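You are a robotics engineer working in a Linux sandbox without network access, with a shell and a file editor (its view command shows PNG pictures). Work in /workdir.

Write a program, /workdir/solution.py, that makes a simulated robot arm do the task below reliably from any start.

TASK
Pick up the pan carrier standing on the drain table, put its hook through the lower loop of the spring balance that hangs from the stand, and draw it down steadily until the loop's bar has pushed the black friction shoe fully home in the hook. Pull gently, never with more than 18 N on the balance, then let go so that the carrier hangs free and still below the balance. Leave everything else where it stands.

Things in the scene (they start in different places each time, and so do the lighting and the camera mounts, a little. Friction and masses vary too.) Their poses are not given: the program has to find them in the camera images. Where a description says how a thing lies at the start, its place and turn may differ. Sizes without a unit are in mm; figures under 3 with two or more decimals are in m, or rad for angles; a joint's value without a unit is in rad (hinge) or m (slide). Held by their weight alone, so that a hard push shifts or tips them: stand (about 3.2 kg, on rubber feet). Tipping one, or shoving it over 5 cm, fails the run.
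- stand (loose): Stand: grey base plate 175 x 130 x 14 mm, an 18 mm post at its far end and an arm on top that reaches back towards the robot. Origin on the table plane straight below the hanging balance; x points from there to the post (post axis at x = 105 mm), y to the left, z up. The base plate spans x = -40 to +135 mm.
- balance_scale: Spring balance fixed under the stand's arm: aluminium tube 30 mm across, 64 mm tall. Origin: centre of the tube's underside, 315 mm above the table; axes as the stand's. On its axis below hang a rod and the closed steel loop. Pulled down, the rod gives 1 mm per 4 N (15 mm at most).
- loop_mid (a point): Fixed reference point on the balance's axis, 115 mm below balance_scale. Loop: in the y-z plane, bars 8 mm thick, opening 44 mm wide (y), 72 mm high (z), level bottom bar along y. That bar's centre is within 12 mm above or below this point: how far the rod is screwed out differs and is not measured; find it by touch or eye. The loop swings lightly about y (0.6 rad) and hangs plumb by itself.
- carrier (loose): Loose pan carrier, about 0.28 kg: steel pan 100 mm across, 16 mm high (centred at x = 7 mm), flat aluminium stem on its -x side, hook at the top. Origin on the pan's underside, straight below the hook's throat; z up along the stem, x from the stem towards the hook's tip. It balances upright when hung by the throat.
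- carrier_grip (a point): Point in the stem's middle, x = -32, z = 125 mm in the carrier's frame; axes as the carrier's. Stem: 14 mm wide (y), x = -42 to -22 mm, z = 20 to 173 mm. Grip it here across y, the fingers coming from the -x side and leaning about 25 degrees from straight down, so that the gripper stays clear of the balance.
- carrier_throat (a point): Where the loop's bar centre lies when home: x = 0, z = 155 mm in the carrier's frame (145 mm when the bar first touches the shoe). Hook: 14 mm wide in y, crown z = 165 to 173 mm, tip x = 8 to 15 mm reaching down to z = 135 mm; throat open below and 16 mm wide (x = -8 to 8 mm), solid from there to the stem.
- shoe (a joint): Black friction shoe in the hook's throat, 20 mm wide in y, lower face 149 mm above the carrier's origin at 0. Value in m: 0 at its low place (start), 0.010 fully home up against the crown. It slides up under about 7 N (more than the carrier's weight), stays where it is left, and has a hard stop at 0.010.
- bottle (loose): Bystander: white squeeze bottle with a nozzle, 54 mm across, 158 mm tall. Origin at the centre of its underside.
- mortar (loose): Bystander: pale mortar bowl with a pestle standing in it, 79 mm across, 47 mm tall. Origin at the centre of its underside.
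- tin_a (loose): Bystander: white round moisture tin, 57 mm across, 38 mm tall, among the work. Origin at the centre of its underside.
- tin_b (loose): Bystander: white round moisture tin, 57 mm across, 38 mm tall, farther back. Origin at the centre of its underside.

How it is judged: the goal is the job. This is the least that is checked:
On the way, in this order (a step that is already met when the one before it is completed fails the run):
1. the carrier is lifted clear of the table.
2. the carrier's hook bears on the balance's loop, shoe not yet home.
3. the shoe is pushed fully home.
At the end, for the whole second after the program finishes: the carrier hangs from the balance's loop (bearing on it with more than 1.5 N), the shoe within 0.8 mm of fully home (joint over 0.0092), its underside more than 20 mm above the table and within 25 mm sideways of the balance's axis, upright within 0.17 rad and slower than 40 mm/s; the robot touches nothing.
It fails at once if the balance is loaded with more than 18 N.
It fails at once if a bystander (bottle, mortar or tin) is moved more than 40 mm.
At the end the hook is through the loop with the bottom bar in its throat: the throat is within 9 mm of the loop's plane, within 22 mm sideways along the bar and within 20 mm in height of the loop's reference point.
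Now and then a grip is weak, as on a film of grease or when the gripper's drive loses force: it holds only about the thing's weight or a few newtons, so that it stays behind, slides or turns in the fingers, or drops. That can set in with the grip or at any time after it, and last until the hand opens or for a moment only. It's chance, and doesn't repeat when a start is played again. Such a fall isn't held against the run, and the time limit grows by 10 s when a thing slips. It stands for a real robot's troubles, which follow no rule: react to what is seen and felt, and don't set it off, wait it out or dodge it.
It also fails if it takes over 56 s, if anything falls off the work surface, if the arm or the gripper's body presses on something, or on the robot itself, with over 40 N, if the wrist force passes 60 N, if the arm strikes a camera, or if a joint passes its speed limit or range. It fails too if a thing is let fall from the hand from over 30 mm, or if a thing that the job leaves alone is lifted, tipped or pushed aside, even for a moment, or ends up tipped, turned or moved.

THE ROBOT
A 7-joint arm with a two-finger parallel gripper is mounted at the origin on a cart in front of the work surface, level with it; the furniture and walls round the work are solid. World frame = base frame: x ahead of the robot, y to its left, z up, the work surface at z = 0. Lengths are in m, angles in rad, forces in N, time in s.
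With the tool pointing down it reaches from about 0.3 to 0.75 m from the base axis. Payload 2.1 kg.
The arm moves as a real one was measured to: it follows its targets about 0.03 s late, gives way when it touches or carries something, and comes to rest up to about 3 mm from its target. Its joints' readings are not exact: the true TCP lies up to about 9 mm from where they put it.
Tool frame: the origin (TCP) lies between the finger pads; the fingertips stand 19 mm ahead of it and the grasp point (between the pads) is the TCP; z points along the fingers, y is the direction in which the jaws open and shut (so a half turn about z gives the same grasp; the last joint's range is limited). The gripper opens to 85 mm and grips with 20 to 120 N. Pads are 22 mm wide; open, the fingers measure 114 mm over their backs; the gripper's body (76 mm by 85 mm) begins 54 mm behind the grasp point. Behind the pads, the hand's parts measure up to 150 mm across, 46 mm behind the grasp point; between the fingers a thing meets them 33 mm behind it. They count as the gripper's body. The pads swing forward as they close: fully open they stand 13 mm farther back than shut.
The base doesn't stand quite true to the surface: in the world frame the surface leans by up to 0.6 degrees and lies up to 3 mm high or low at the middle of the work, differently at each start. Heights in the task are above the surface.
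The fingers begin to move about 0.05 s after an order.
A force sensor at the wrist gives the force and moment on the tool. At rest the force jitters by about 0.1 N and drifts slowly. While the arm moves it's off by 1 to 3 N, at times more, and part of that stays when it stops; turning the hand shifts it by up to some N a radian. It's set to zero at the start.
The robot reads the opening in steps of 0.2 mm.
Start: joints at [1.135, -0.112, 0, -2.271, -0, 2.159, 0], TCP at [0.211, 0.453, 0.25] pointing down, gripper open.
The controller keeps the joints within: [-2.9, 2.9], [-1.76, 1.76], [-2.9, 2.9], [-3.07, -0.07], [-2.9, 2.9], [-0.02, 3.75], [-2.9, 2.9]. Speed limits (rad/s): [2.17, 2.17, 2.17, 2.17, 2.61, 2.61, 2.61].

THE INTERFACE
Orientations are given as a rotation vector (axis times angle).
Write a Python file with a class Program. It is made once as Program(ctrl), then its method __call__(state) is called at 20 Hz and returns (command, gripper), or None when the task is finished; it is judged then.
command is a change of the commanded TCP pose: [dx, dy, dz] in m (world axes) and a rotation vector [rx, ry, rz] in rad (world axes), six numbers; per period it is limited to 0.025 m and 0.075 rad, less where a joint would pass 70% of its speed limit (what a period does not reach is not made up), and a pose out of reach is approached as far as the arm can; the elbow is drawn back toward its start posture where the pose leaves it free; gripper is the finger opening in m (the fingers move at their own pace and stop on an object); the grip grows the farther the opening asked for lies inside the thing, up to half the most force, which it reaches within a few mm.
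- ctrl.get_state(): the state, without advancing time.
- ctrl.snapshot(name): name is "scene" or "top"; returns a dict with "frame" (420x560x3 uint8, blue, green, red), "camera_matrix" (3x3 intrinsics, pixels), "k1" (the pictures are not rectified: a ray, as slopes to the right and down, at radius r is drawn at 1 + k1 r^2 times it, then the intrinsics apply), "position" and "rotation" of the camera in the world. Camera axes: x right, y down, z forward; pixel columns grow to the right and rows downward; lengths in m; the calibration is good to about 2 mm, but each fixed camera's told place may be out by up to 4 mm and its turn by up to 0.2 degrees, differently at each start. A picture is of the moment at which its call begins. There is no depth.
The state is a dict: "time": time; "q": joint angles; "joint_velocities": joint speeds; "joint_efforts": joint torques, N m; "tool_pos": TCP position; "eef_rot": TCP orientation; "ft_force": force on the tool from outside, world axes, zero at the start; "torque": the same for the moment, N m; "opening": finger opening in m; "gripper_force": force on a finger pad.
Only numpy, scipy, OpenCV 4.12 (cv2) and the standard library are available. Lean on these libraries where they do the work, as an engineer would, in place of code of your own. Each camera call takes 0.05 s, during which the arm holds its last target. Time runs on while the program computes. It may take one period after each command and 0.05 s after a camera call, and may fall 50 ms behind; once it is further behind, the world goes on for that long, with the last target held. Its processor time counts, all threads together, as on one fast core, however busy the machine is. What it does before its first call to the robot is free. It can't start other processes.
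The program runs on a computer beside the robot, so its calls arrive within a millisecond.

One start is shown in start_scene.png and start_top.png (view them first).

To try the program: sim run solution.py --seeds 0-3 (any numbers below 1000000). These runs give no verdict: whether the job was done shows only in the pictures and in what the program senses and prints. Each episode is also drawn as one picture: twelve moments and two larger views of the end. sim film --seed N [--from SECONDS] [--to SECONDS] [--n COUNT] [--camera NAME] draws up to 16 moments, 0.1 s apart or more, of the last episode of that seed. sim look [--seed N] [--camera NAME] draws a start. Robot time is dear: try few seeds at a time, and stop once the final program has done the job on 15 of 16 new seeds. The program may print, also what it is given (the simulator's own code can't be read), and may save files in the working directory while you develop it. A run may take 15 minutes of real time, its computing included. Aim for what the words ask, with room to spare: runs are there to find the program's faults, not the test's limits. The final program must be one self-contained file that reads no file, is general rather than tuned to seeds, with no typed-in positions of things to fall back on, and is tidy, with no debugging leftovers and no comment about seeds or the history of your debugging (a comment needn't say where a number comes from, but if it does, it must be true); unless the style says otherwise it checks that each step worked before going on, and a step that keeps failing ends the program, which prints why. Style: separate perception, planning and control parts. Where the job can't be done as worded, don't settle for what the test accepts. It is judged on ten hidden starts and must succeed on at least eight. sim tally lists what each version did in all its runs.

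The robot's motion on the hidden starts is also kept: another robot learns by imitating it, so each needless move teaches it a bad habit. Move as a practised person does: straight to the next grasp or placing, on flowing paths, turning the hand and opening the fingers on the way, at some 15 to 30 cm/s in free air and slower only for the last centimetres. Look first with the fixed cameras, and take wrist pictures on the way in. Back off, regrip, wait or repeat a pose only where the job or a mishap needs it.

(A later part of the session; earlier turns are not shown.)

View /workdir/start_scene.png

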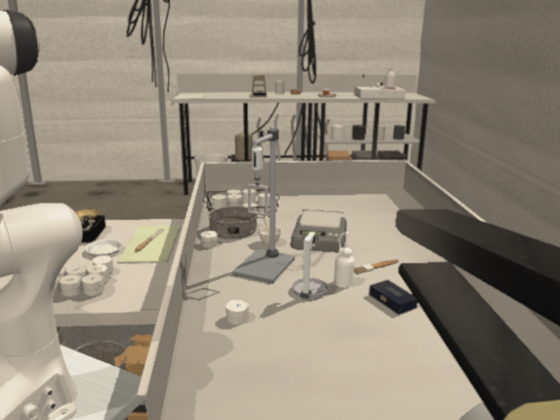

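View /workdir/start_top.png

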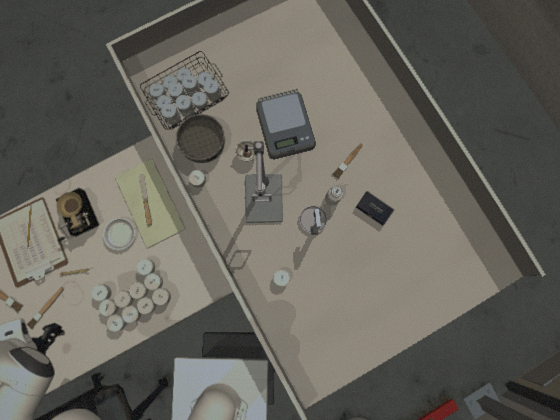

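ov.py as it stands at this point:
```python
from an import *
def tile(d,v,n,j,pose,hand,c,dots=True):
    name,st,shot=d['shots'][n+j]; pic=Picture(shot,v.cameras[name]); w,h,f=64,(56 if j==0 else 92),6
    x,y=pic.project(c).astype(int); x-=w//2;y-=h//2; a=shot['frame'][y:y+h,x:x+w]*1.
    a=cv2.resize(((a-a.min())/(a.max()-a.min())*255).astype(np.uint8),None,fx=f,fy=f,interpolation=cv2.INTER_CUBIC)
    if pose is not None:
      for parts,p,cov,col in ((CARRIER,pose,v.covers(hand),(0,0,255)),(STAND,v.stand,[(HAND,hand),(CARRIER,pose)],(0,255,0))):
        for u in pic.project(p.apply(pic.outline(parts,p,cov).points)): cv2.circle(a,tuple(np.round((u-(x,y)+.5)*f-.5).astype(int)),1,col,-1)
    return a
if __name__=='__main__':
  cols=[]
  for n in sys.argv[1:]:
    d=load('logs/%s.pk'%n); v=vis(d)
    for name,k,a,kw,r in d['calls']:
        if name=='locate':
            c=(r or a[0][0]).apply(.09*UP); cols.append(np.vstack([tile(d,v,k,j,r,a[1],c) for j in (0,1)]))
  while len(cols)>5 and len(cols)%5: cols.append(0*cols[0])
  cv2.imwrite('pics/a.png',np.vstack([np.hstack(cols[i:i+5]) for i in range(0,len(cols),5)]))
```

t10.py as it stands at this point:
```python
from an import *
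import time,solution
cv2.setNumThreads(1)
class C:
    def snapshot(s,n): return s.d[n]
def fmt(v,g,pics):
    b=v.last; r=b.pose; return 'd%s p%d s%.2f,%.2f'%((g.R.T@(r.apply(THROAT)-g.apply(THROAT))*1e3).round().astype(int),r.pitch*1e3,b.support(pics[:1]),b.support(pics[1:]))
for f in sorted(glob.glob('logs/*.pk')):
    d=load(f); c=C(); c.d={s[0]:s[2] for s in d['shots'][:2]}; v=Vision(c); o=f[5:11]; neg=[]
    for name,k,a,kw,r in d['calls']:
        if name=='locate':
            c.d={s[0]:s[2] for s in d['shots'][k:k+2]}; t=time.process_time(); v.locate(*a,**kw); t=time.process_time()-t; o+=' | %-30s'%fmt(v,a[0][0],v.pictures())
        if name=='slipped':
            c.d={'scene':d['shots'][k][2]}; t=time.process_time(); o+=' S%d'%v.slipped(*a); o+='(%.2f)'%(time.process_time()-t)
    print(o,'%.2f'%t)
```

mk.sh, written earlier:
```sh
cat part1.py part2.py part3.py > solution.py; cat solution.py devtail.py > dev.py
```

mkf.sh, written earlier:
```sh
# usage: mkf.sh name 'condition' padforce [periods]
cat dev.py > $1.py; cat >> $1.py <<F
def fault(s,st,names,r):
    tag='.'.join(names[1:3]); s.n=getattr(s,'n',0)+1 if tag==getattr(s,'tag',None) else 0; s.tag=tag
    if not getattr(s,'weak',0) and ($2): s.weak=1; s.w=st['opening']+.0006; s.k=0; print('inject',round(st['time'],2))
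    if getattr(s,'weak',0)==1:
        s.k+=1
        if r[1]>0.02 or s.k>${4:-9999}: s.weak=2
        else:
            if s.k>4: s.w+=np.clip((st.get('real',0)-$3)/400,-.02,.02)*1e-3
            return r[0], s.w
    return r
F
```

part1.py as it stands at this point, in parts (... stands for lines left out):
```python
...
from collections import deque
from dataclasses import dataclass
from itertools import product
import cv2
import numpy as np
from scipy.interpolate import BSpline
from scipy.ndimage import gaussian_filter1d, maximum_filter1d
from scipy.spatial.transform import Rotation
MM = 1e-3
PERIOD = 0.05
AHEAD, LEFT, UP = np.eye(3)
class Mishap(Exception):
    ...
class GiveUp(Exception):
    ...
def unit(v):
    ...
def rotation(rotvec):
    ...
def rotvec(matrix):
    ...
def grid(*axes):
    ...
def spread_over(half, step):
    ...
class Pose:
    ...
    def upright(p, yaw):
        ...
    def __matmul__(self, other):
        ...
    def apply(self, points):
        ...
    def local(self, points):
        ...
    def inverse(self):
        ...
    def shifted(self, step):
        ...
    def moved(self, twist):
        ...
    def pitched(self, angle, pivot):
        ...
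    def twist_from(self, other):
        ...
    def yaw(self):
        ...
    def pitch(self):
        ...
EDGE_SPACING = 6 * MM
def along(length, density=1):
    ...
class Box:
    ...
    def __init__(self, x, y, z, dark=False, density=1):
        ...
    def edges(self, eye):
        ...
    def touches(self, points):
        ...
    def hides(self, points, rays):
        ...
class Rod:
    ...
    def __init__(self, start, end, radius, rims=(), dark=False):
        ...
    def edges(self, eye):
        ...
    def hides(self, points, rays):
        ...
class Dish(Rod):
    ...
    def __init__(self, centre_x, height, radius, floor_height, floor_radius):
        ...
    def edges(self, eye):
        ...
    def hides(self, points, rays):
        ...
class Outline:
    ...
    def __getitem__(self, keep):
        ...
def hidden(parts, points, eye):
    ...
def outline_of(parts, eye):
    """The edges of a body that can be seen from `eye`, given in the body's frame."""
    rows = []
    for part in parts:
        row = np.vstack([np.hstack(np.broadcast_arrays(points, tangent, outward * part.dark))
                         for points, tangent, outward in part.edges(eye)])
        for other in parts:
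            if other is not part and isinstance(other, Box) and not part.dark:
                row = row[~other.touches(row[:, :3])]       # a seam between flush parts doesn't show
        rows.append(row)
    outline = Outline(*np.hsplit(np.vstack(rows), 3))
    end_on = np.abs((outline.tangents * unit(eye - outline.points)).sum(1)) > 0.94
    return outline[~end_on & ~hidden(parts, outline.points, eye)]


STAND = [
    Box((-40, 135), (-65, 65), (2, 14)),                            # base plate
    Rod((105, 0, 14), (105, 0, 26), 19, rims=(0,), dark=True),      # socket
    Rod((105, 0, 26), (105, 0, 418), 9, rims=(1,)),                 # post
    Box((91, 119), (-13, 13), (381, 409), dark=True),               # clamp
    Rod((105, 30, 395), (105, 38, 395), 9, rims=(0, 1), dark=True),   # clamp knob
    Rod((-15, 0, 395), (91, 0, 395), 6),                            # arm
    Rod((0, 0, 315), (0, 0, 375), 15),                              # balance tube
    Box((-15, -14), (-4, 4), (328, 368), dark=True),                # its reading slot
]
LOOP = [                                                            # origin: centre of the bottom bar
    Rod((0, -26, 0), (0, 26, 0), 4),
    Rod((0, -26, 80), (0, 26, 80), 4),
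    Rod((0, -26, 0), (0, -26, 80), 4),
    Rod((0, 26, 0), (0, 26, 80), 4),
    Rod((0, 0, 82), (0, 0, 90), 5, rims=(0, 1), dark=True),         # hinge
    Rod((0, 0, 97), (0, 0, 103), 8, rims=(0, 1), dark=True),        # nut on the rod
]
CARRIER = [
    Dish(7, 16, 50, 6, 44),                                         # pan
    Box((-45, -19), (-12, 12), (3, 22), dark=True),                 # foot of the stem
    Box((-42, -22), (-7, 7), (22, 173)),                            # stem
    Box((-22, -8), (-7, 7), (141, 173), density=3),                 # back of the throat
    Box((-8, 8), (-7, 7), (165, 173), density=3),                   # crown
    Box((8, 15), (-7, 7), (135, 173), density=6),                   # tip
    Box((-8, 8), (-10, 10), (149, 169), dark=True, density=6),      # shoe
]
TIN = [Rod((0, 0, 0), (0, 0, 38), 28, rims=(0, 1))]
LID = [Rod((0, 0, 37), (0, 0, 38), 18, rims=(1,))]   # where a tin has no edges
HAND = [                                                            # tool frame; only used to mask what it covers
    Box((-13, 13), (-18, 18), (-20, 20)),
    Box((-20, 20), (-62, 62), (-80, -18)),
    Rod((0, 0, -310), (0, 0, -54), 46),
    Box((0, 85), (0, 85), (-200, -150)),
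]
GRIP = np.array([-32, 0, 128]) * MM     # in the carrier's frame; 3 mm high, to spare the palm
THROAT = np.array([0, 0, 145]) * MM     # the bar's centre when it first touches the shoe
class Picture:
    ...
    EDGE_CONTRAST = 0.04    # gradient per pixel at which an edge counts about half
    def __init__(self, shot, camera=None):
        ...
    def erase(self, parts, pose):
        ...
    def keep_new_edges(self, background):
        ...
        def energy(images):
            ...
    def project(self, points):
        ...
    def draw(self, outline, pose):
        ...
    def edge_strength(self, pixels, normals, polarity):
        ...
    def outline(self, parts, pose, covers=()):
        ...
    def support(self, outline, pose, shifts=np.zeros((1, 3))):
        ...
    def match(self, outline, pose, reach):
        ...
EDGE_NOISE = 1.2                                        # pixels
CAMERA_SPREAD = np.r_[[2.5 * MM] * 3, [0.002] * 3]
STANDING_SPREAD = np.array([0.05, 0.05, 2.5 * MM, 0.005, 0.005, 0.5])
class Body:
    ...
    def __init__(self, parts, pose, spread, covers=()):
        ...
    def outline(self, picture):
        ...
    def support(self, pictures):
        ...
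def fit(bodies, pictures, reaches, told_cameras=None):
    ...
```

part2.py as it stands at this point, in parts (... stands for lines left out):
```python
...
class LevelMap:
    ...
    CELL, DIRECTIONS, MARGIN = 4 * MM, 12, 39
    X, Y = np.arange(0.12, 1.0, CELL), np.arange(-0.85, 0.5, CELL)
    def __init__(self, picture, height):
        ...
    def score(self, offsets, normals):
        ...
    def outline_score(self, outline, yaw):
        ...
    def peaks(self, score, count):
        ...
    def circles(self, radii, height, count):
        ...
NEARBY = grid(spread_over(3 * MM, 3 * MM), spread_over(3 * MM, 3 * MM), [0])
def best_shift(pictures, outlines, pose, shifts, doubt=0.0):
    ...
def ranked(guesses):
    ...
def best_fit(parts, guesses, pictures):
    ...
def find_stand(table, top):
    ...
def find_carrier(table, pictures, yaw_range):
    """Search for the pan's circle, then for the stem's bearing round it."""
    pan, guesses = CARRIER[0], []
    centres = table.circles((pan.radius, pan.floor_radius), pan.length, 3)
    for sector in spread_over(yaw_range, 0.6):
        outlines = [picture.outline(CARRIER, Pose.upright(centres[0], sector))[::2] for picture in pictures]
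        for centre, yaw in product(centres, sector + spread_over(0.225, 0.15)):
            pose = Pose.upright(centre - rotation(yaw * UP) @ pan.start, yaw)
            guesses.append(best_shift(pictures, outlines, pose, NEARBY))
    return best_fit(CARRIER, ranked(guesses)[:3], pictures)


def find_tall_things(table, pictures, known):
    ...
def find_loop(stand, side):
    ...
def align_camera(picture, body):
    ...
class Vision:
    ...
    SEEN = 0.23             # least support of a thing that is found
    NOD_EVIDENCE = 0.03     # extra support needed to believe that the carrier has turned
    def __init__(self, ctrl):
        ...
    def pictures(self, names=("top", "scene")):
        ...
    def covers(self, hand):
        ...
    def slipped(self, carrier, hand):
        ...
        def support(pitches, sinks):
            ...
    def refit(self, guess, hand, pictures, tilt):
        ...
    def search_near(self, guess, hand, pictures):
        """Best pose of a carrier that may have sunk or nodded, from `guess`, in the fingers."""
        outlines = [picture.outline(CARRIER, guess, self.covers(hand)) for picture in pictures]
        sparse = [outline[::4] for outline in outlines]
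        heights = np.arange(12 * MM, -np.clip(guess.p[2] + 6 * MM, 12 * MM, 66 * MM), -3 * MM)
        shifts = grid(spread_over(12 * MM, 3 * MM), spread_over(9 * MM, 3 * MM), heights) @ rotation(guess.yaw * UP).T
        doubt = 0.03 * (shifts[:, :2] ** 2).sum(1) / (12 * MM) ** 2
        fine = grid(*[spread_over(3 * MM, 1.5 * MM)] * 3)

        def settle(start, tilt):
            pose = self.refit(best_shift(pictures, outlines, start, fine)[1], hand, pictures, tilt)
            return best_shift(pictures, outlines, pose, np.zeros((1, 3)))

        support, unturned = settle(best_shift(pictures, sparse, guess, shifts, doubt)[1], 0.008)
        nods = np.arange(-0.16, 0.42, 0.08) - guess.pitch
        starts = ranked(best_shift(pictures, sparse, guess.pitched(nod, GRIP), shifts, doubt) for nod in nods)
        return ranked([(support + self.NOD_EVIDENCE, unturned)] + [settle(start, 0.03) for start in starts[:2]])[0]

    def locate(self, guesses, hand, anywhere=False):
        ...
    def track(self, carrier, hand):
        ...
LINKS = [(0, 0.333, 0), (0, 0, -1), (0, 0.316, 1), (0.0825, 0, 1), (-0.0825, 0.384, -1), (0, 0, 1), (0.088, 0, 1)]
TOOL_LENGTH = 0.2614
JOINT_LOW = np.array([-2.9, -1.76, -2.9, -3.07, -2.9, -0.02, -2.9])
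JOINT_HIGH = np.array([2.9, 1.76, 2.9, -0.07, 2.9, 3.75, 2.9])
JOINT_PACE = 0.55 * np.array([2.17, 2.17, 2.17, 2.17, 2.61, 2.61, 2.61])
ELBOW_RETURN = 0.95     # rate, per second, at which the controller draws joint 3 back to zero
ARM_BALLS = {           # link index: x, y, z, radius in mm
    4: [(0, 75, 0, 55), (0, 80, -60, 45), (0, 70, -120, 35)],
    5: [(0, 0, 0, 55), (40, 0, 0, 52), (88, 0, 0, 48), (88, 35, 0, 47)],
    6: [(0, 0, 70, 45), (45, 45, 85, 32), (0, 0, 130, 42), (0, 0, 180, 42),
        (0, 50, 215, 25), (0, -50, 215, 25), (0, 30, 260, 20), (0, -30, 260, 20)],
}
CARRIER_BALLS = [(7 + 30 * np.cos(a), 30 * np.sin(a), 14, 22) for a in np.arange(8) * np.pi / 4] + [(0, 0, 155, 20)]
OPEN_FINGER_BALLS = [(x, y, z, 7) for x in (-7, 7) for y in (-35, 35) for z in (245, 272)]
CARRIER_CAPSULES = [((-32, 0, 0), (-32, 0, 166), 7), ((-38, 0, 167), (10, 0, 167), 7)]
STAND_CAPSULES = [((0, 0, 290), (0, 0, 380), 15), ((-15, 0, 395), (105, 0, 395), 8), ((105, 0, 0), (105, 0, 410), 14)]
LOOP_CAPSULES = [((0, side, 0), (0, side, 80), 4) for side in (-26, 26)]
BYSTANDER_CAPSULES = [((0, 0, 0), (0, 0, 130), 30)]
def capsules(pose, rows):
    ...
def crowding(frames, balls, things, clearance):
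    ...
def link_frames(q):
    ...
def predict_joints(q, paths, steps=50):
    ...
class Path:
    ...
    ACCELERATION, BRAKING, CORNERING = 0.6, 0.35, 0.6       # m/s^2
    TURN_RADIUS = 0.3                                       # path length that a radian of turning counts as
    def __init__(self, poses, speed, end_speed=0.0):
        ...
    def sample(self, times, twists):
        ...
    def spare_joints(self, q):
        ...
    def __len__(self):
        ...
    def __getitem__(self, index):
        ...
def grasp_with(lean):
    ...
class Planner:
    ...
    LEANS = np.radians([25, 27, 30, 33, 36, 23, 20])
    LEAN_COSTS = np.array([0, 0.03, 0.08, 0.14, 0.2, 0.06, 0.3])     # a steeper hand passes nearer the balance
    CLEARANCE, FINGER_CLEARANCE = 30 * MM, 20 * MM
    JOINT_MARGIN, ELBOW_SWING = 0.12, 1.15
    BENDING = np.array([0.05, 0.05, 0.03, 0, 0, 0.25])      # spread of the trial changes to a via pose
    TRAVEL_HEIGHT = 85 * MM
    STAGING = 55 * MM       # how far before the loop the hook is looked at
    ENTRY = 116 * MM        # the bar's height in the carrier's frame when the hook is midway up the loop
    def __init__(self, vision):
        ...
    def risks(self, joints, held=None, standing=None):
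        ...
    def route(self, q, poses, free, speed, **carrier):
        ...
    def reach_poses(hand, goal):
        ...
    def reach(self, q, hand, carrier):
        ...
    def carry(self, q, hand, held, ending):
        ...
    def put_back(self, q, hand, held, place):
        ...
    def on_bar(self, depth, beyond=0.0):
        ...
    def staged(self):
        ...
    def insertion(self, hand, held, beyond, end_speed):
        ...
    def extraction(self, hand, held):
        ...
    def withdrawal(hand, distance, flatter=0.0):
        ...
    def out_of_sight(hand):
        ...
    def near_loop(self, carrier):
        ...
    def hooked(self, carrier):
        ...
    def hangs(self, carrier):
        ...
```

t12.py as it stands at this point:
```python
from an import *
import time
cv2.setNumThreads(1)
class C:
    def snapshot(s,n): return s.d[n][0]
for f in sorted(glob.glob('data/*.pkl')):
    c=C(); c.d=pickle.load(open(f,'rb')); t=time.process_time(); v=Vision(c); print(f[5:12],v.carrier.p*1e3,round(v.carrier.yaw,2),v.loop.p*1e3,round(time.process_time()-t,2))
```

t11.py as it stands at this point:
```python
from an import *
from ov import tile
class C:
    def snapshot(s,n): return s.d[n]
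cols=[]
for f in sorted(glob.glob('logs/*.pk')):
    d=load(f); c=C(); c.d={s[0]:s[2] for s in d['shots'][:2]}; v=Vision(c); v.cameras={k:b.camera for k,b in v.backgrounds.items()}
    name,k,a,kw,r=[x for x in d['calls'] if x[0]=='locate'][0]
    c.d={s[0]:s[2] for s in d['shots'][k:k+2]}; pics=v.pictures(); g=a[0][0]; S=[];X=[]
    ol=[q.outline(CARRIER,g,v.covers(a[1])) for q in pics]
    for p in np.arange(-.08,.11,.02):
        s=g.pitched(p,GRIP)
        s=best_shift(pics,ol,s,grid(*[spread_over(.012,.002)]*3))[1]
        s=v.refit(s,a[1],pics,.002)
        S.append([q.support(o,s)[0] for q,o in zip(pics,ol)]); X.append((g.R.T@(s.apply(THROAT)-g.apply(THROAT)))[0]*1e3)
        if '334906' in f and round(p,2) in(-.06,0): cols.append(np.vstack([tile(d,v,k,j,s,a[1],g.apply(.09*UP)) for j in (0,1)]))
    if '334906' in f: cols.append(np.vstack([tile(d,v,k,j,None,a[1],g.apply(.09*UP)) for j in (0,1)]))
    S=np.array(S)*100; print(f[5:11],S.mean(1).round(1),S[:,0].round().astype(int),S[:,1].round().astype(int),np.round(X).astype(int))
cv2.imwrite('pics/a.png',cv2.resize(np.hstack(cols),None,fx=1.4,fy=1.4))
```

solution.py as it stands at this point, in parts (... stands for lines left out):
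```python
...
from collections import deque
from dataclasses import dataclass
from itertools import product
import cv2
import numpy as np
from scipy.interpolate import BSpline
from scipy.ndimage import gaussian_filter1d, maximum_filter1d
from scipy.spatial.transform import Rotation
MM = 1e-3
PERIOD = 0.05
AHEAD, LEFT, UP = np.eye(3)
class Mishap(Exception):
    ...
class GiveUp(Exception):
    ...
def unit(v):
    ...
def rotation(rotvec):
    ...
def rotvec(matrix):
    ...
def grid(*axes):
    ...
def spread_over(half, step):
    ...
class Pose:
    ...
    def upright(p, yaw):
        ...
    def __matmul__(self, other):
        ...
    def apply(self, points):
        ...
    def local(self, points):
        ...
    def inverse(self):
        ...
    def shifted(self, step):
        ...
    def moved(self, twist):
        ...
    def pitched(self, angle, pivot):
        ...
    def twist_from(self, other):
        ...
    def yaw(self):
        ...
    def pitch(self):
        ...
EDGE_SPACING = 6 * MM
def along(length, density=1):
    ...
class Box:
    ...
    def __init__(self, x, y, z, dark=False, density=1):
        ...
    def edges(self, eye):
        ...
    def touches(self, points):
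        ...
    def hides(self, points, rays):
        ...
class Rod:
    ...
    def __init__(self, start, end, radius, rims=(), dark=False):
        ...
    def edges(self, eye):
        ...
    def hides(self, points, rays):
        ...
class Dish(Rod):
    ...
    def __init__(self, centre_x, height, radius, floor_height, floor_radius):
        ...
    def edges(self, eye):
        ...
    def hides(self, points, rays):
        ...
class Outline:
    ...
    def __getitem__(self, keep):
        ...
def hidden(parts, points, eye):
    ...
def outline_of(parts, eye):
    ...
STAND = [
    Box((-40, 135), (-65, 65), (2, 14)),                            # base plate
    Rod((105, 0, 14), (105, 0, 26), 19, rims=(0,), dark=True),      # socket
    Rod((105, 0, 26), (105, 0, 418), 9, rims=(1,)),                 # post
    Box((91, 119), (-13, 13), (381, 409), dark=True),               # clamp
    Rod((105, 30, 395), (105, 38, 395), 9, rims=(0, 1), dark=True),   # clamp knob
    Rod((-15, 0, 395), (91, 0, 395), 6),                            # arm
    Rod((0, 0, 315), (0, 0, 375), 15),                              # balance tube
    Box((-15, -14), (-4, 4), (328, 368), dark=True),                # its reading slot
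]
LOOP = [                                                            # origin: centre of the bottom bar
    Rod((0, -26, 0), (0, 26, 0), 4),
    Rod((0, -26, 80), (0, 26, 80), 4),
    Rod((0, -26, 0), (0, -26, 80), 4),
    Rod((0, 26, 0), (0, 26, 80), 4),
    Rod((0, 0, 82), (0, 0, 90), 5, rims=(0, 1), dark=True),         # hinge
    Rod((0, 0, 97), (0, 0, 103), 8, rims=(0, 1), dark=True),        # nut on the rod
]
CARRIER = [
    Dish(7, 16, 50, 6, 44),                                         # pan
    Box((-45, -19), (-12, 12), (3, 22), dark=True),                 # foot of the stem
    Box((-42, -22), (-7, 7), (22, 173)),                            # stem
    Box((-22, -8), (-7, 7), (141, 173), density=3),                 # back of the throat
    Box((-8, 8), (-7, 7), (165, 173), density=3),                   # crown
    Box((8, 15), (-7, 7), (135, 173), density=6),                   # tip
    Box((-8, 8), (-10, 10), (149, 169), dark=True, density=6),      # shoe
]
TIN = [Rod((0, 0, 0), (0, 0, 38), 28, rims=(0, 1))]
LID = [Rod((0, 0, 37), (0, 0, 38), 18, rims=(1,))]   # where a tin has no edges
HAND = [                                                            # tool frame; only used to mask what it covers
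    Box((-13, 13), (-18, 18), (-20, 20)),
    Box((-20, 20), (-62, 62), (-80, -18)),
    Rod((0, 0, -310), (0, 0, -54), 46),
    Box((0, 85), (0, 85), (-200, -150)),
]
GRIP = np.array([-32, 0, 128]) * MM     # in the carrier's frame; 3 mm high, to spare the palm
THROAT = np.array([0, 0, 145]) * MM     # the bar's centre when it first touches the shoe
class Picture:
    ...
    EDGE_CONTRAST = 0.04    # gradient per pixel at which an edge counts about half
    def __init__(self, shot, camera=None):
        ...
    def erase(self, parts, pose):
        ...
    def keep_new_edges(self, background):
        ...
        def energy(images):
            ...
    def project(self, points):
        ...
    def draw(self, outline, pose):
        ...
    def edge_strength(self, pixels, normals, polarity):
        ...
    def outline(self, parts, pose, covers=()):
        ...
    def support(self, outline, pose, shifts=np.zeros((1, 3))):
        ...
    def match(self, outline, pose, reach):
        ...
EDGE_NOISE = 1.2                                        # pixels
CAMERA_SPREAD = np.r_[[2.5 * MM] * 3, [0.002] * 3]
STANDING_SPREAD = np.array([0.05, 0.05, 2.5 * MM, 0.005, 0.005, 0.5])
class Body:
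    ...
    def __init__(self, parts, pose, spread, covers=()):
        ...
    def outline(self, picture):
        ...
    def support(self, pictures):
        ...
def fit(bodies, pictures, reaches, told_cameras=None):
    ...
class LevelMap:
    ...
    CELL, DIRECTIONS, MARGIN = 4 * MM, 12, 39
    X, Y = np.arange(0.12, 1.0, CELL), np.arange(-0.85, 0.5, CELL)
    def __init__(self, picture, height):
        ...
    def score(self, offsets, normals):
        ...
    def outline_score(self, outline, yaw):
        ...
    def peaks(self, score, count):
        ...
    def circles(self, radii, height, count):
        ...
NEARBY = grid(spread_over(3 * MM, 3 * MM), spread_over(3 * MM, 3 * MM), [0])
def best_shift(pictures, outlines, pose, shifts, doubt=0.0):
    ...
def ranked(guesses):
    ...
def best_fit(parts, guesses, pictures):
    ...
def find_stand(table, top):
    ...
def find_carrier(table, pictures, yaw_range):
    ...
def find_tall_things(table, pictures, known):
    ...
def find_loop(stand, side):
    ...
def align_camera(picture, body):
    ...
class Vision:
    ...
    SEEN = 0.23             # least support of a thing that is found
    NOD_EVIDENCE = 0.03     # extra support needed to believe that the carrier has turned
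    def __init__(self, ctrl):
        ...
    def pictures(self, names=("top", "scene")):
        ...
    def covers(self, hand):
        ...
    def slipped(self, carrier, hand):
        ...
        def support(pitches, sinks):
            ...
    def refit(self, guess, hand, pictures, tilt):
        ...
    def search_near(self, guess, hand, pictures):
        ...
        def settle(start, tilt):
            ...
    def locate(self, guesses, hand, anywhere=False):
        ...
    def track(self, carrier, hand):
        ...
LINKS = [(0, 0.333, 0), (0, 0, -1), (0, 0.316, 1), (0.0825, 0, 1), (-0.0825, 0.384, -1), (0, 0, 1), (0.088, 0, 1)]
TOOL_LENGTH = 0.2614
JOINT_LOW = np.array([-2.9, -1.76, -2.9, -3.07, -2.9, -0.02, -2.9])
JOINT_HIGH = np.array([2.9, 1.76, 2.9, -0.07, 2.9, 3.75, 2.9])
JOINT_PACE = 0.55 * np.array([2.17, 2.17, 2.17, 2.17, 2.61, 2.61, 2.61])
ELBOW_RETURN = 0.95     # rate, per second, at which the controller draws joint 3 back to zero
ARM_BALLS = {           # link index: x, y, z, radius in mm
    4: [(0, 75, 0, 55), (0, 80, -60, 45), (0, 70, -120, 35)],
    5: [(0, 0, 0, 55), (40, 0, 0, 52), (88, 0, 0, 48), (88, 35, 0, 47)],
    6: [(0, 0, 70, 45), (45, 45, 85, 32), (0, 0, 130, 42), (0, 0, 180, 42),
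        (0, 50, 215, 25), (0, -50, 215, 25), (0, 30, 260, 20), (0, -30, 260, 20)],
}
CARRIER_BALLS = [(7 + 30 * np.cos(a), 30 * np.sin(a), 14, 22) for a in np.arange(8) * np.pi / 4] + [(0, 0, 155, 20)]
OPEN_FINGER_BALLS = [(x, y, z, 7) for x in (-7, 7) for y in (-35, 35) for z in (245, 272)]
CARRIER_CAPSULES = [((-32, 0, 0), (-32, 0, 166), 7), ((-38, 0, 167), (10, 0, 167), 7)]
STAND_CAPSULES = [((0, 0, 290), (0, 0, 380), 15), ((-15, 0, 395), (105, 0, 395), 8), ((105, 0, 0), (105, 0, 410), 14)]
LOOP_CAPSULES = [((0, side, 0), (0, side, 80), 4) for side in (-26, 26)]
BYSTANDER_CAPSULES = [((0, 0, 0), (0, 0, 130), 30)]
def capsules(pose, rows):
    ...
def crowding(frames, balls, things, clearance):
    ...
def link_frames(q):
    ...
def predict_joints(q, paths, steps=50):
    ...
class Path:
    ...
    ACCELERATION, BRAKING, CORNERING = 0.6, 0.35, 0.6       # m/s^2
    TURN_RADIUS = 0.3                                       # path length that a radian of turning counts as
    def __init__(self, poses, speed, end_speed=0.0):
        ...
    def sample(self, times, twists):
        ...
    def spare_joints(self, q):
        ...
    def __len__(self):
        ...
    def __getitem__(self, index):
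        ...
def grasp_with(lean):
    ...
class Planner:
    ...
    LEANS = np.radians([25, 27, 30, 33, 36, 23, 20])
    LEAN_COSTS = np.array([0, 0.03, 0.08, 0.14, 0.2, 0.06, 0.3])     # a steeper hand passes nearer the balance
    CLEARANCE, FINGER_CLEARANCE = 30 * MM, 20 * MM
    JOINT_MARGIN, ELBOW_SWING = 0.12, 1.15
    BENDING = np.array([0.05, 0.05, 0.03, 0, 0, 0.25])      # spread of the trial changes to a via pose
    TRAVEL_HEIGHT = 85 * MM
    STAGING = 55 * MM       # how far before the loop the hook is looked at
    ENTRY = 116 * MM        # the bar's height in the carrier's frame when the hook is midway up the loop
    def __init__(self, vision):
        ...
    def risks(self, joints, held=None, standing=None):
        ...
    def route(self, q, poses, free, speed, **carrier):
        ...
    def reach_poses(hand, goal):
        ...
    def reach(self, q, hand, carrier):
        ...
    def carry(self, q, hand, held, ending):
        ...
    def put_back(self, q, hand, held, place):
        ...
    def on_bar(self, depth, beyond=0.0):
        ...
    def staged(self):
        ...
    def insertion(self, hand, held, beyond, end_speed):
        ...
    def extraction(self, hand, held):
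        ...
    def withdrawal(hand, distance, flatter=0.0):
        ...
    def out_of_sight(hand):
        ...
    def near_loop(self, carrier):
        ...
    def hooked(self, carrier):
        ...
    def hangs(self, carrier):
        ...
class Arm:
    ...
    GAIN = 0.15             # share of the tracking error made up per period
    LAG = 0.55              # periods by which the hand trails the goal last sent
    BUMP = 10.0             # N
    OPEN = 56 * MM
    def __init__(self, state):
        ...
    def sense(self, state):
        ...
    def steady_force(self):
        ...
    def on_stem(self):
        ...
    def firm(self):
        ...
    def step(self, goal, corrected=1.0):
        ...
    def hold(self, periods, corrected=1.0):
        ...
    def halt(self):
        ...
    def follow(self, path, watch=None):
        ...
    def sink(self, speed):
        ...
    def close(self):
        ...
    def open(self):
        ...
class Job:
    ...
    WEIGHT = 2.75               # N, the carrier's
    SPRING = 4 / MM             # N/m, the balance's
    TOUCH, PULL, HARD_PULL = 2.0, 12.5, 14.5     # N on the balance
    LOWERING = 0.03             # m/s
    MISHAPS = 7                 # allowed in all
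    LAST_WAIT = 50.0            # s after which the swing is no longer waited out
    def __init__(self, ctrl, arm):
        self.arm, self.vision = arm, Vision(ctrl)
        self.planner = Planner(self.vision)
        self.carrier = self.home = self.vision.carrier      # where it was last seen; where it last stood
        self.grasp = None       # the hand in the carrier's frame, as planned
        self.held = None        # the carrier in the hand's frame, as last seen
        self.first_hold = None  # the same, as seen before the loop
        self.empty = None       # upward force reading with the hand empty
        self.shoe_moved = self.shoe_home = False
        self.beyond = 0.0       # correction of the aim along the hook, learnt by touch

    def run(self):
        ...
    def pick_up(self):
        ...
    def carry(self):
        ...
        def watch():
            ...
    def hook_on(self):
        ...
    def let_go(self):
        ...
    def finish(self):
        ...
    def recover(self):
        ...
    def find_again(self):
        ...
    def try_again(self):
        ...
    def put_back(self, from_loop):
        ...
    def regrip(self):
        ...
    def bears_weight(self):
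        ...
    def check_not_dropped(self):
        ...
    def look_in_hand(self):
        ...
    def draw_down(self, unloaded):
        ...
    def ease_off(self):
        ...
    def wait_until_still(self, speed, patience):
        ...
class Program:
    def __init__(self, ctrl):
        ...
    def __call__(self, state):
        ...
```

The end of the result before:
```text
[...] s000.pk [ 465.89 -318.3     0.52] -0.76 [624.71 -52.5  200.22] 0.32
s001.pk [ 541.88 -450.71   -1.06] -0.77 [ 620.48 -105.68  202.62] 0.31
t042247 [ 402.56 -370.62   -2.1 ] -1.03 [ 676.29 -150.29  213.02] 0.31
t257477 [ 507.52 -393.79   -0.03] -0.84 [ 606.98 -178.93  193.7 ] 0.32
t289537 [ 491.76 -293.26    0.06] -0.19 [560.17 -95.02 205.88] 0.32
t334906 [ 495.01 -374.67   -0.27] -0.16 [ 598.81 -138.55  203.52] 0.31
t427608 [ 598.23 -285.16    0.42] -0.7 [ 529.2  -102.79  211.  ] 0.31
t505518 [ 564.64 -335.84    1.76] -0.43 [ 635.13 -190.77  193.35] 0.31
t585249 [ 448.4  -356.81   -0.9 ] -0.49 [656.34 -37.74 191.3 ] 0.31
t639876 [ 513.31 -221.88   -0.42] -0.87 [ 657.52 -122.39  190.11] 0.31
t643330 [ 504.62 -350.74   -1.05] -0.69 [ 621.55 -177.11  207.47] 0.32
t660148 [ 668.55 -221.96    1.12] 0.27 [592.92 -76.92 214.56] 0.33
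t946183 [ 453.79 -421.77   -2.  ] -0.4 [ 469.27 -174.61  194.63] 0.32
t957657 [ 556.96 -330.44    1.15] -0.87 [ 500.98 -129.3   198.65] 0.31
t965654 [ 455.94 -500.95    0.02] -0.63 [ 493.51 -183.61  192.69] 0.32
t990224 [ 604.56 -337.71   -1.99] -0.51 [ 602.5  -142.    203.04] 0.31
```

```bash
cd /workdir; python3 - <<'E'
s=open('part1.py').read()
s=s.replace("(141, 173), density=3), ","(141, 173), density=2), ").replace("(165, 173), density=3), ","(165, 173), density=2), ").replace("density=6","density=3")
open('part1.py','w').write(s)
s=open('part2.py').read()
s=s.replace("outline[::4] for","outline[::3] for")
s=s.replace('''    return best_fit(CARRIER, ranked(guesses)[:3], pictures)
''','''    rough = best_fit(CARRIER, ranked(guesses)[:2], pictures).pose
    outlines, centre = [picture.outline(CARRIER, rough) for picture in pictures], rough.apply(pan.start)
    turned = [Pose.upright(centre - rotation(yaw * UP) @ pan.start, yaw) for yaw in rough.yaw + spread_over(0.3, 0.05)]
    shifts = grid(*[spread_over(3 * MM, 1.5 * MM)] * 2, spread_over(2 * MM, 2 * MM))
    return best_fit(CARRIER, ranked(best_shift(pictures, outlines, pose, shifts) for pose in turned)[:2], pictures)
''')
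open('part2.py','w').write(s)
s=open('t12.py').read()
s=s.replace("for f in sorted","from ov import tile\ncols=[]\nfor f in sorted")+'''    v.cameras={k:b.camera for k,b in v.backgrounds.items()}; d={'shots':[(n,0,c.d[n][0]) for n in('top','scene')]}; far=Pose.upright([0,1,1],0)
    cols.append(np.vstack([tile(d,v,0,j,v.carrier,far,v.carrier.apply(.085*UP))[(40 if j==0 else 0):(300 if j==0 else 552),66:306] for j in(0,1)]))
cv2.imwrite('pics/a.png',np.vstack([np.hstack(cols[:8]),np.hstack(cols[8:])]))
'''
open('t12.py','w').write(s)
E
sh mk.sh; OMP_NUM_THREADS=1 python3 t10.py; OMP_NUM_THREADS=1 python3 t12.py
```

View /workdir/pics/a.png

```text
042247 S0(0.07) | d[-1  1 -2] p5 s0.37,0.41      | d[ 1 -2 12] p-178 s0.35,0.47   | d[ 1  1 -2] p8 s0.23,0.47      | d[-10   6  11] p4 s0.37,0.41   | d[-6 -4  0] p0 s0.36,0.43      0.25
257477 S0(0.06) | d[0 2 2] p2 s0.41,0.41         | d[-1  2 -4] p-2 s0.35,0.31     0.23
334906 S0(0.04) | d[1 8 1] p-69 s0.40,0.26       | d[-3  0 -1] p-1 s0.29,0.29     0.19
427608 S0(0.07) | d[ 3  2 -2] p90 s0.44,0.42     | d[-2 -2 -2] p0 s0.38,0.35      0.29
505518 S0(0.05) | d[ 2  4 -6] p252 s0.38,0.40    | d[-1 -2  8] p255 s0.49,0.35    | d[ 2  2 -9] p5 s0.60,0.51      | d[0 0 0] p7 s0.57,0.52         S0(0.05) | d[-2  3  2] p1 s0.54,0.40      | d[ 2 -3 -3] p3 s0.35,0.33      0.24
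585249 S0(0.06) | d[1 2 1] p0 s0.48,0.41         | d[0 1 0] p0 s0.40,0.36         0.20
639876 S0(0.07) | d[-1  0  0] p3 s0.52,0.39      | d[-2  0 -2] p0 s0.37,0.33      0.22
643330 S0(0.06) | d[1 3 1] p3 s0.51,0.44         | d[ 2  3 -2] p-3 s0.37,0.40     0.24
660148 S0(0.05) | d[-17 -10 -65] p-2 s0.12,0.06  | d[-14 -11  10] p-1 s0.37,0.04  | d[-383    4   13] p0 s0.10,0.12 | d[6 1 0] p390 s0.19,0.21       | d[-118 -108  -45] p1 s0.52,0.51 S1(0.05) | d[ -1   4 -13] p247 s0.41,0.47 | d[ 1 -1  1] p5 s0.55,0.54      S0(0.04) | d[-8  2  0] p2 s0.39,0.38      | d[7 0 1] p76 s0.47,0.45        0.22
685476 S0(0.05) | d[ 4 -3 -1] p0 s0.52,0.27      | d[ 3  0 -2] p2 s0.35,0.37      0.20
946183 S0(0.05) | d[-3  2  0] p4 s0.46,0.53      | d[ 0  2 -4] p1 s0.46,0.38      0.25
957657 S0(0.07) | d[ 2  0 -1] p1 s0.43,0.44      | d[ 0  2 -1] p3 s0.39,0.38      0.24
965654 S0(0.05) | d[-3 -1 -1] p0 s0.51,0.49      | d[-1  1 -2] p-3 s0.44,0.44     0.18
s000.pk [ 467.03 -317.83    0.01] -0.74 [625.05 -52.39 200.76] 0.37
s001.pk [ 542.43 -450.74   -2.94] -0.78 [ 620.89 -105.49  201.63] 0.35
t042247 [ 402.4  -370.99   -4.44] -1.1 [ 675.97 -150.62  212.47] 0.34
t257477 [ 507.49 -393.96   -0.01] -0.83 [ 606.88 -179.03  193.86] 0.35
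t289537 [ 491.78 -293.26   -0.07] -0.19 [560.11 -95.04 206.13] 0.35
t334906 [ 494.75 -374.83    0.59] -0.16 [ 598.5  -138.74  204.24] 0.36
t427608 [ 598.36 -285.13    0.74] -0.69 [ 529.35 -102.84  211.47] 0.35
t505518 [ 564.28 -335.8     2.62] -0.42 [ 634.84 -190.72  194.37] 0.36
t585249 [ 448.75 -357.17   -1.31] -0.52 [656.44 -37.87 191.06] 0.35
t639876 [ 512.5  -222.72   -0.17] -0.9 [ 657.39 -122.51  189.97] 0.35
t643330 [ 504.54 -351.12   -1.68] -0.7 [ 621.56 -177.21  206.45] 0.37
t660148 [ 668.57 -221.87    1.73] 0.27 [593.36 -76.68 215.16] 0.37
t946183 [ 453.69 -421.74   -3.3 ] -0.4 [ 469.21 -174.53  194.04] 0.36
t957657 [ 557.14 -330.36    1.62] -0.89 [ 500.99 -129.32  199.46] 0.36
t965654 [ 456.62 -501.97   -3.01] -0.68 [ 493.63 -183.82  192.77] 0.36
t990224 [ 603.89 -338.21   -2.71] -0.52 [ 602.25 -142.2   202.19] 0.36
```

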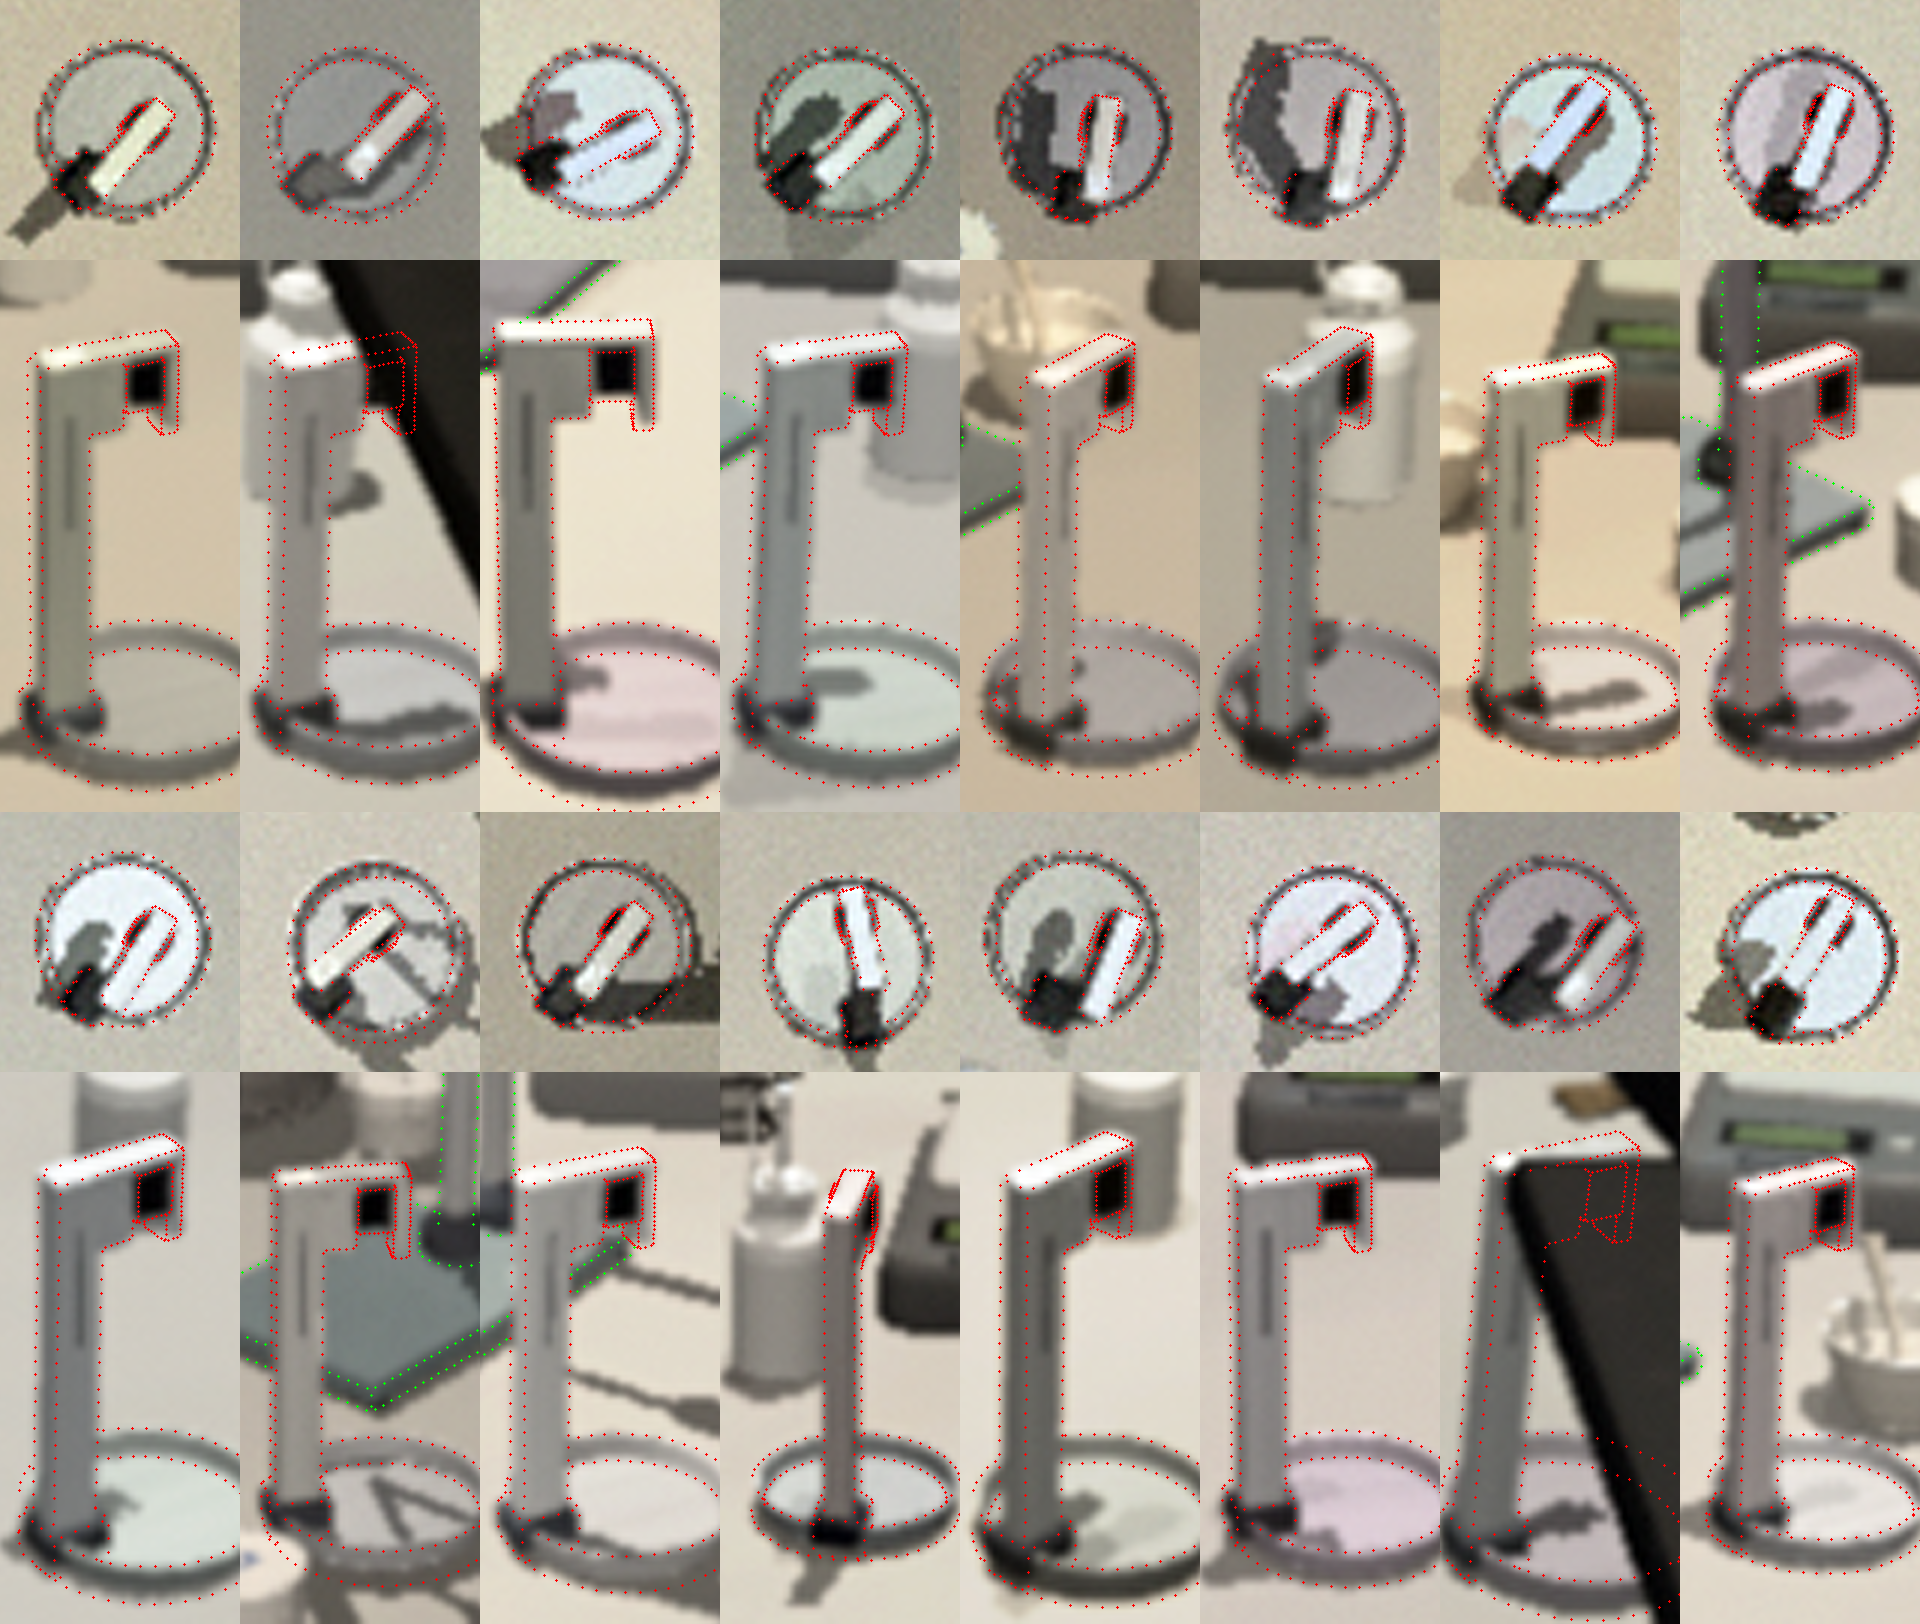

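```bash
cd /workdir; sed -i "s/st\['opening'\]+.0006;/st['opening']+.0006+(3-\$3)*.00003;/; s/if s.k>4: s.w+=/if s.k>6 and all(l[1].get('real',1)<.05 for l in s.log[-4:]): s.w-=.002\n            elif s.k>4: s.w+=/" mkf.sh
sh mkf.sh fa "tag=='carry.follow'" 0.6; sh mkf.sh fc "tag=='hook_on.draw_down' and st['ft_force'][2]>-1" 1.5;  sh mkf.sh fd "tag=='hook_on.follow' and s.n>5" 2
for x in 11 -13; do sed "s/self.beyond = 0.0 /self.beyond = $x * MM /" dev.py > fe$x.py; done
for a in "fa.py --seeds 20" "fc.py --seeds 21" "fd.py --seeds 22" "fe11.py --seeds 23" "fe-13.py --seeds 24"; do sim run $a | grep -v '1 run\|drawn'; done; python3 an.py 5; sim tally | tail -6
```

```text
seed 20: ran (21.91 s, 1.96 s of it while the program computed)
  peaks (forces smoothed over 0.04 s; joint_speed as a share of its limit): {'wrist_N': 9.64, 'joint_speed': 0.72}
  printed:
    inject 5.47
    5.8 s: the carrier slipped as it was lifted
    17.0 s: the carrier doesn't hang from the loop
    The carrier hangs from the balance with its shoe home.
    log 117730
seed 21: ran (19.34 s, 1.09 s of it while the program computed)
  peaks (forces smoothed over 0.04 s; joint_speed as a share of its limit): {'wrist_N': 9.58, 'joint_speed': 0.42}
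  printed:
    inject 9.16
    10.5 s: the fingers slid down the stem
    The carrier hangs from the balance with its shoe home.
    log 628935
seed 22: ran (20.07 s, 1.07 s of it while the program computed)
  peaks (forces smoothed over 0.04 s; joint_speed as a share of its limit): {'wrist_N': 9.6, 'joint_speed': 0.46}
  printed:
    inject 8.03
    10.5 s: the fingers slid down the stem
    The carrier hangs from the balance with its shoe home.
    log 360057
seed 23: ran (25.69 s, 1.09 s of it while the program computed)
  peaks (forces smoothed over 0.04 s; joint_speed as a share of its limit): {'wrist_N': 11.94, 'joint_speed': 0.52}
  printed:
    9.7 s: the bar isn't on the shoe
    The carrier hangs from the balance with its shoe home.
    log 202506
seed 24: ran (18.76 s, 1.01 s of it while the program computed)
  peaks (forces smoothed over 0.04 s; joint_speed as a share of its limit): {'wrist_N': 11.49, 'joint_speed': 0.44}
  printed:
    9.4 s: the bar isn't on the shoe
    The carrier hangs from the balance with its shoe home.
    log 389383
117730 T20.5 spd 0.71 j5@4.3 q4 -2.86 wt -1.8 | d[-0.6  1.3 -8.2] p0.171 s0.32,0.27 | d[  6.3  -1.1 -17.8] p0.001 s0.46,0.39 | d[-4.6  3.7 -8. ] p0.002 s0.39,0.25 | d[  1.3   0.1 -12. ] p0.001 s0.35,0.26 | d[10.3  1.  -5.3] p-0.002 s0.36,0.27 | d[ 2.   0.2 -0.2] p-0.001 s0.36,0.31 | touch 148.7 plateau 8.0 end 13.2 max 12.7 | v [21 26 14 15 22]
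628935 T17.9 spd 0.42 j2@3.8 q4 -2.76 wt -2.2 | d[ 0.3  5.  -0.6] p0.003 s0.50,0.52 | d[ 3.7  2.1 17.8] p-0.156 s0.42,0.50 | d[0.  1.6 1. ] p-0.004 s0.43,0.49 | d[-0.2  1.6 -2.6] p0.008 s0.40,0.47 | touch 147.2 plateau 7.2 end 11.1 max 12.7 | v [24  6 15  0  8  7  9]
360057 T18.7 spd 0.46 j5@4.0 q4 -2.77 wt -1.8 | d[-2.7 -1.1  0.2] p-0.001 s0.43,0.43 | d[ 8.1  2.9 13. ] p-0.153 s0.36,0.43 | d[2.6 3.1 0.9] p0.001 s0.33,0.44 | d[ 3.5  0.6 -2. ] p-0.003 s0.36,0.42 | touch 136.8 plateau 4.9 end 22.7 max 12.7 | v [ 9 25 47  3 12 16 27  8 23 26 10 24 24]
202506 T24.3 spd 0.52 j5@3.7 q4 -2.77 wt -1.9 | d[-1.5  2.2  0.8] p0.002 s0.36,0.35 | d[ 0.9 -2.3  0.6] p-0.001 s0.39,0.45 | d[-0.2  2.  -0.2] p0.002 s0.36,0.35 | d[ 0.6 -0.9 -1.4] p0.020 s0.34,0.36 | touch 137.4 plateau 0.1 end 24.6 max 14.7 | v [7 7 5]
389383 T17.4 spd 0.44 j2@3.7 q4 -2.76 wt -1.7 | d[-0.6  4.   3.2] p0.000 s0.44,0.47 | d[ 2.2  1.1 -2. ] p-0.005 s0.46,0.40 | d[-5.9  2.  -3.3] p0.002 s0.39,0.36 | touch 130.0 plateau 6.9 end 29.2 max 14.7 | v [32 11 18 14]
version 14, fa.py: 1 runs, on seeds 20; peak wrist force 10 N, highest fall 0 mm, largest shift of a thing to be left alone 0 mm
version 15, fc.py: 1 runs, on seeds 21; peak wrist force 10 N, highest fall 0 mm, largest shift of a thing to be left alone 0 mm
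version 16, fd.py: 1 runs, on seeds 22; peak wrist force 10 N, highest fall 0 mm, largest shift of a thing to be left alone 1 mm
version 17, fe11.py: 1 runs, on seeds 23; peak wrist force 12 N, highest fall 0 mm, largest shift of a thing to be left alone 0 mm
version 18, fe-13.py: 1 runs, on seeds 24; peak wrist force 12 N, highest fall 0 mm, largest shift of a thing to be left alone 1 mm
The program as it stands hasn't run.
```

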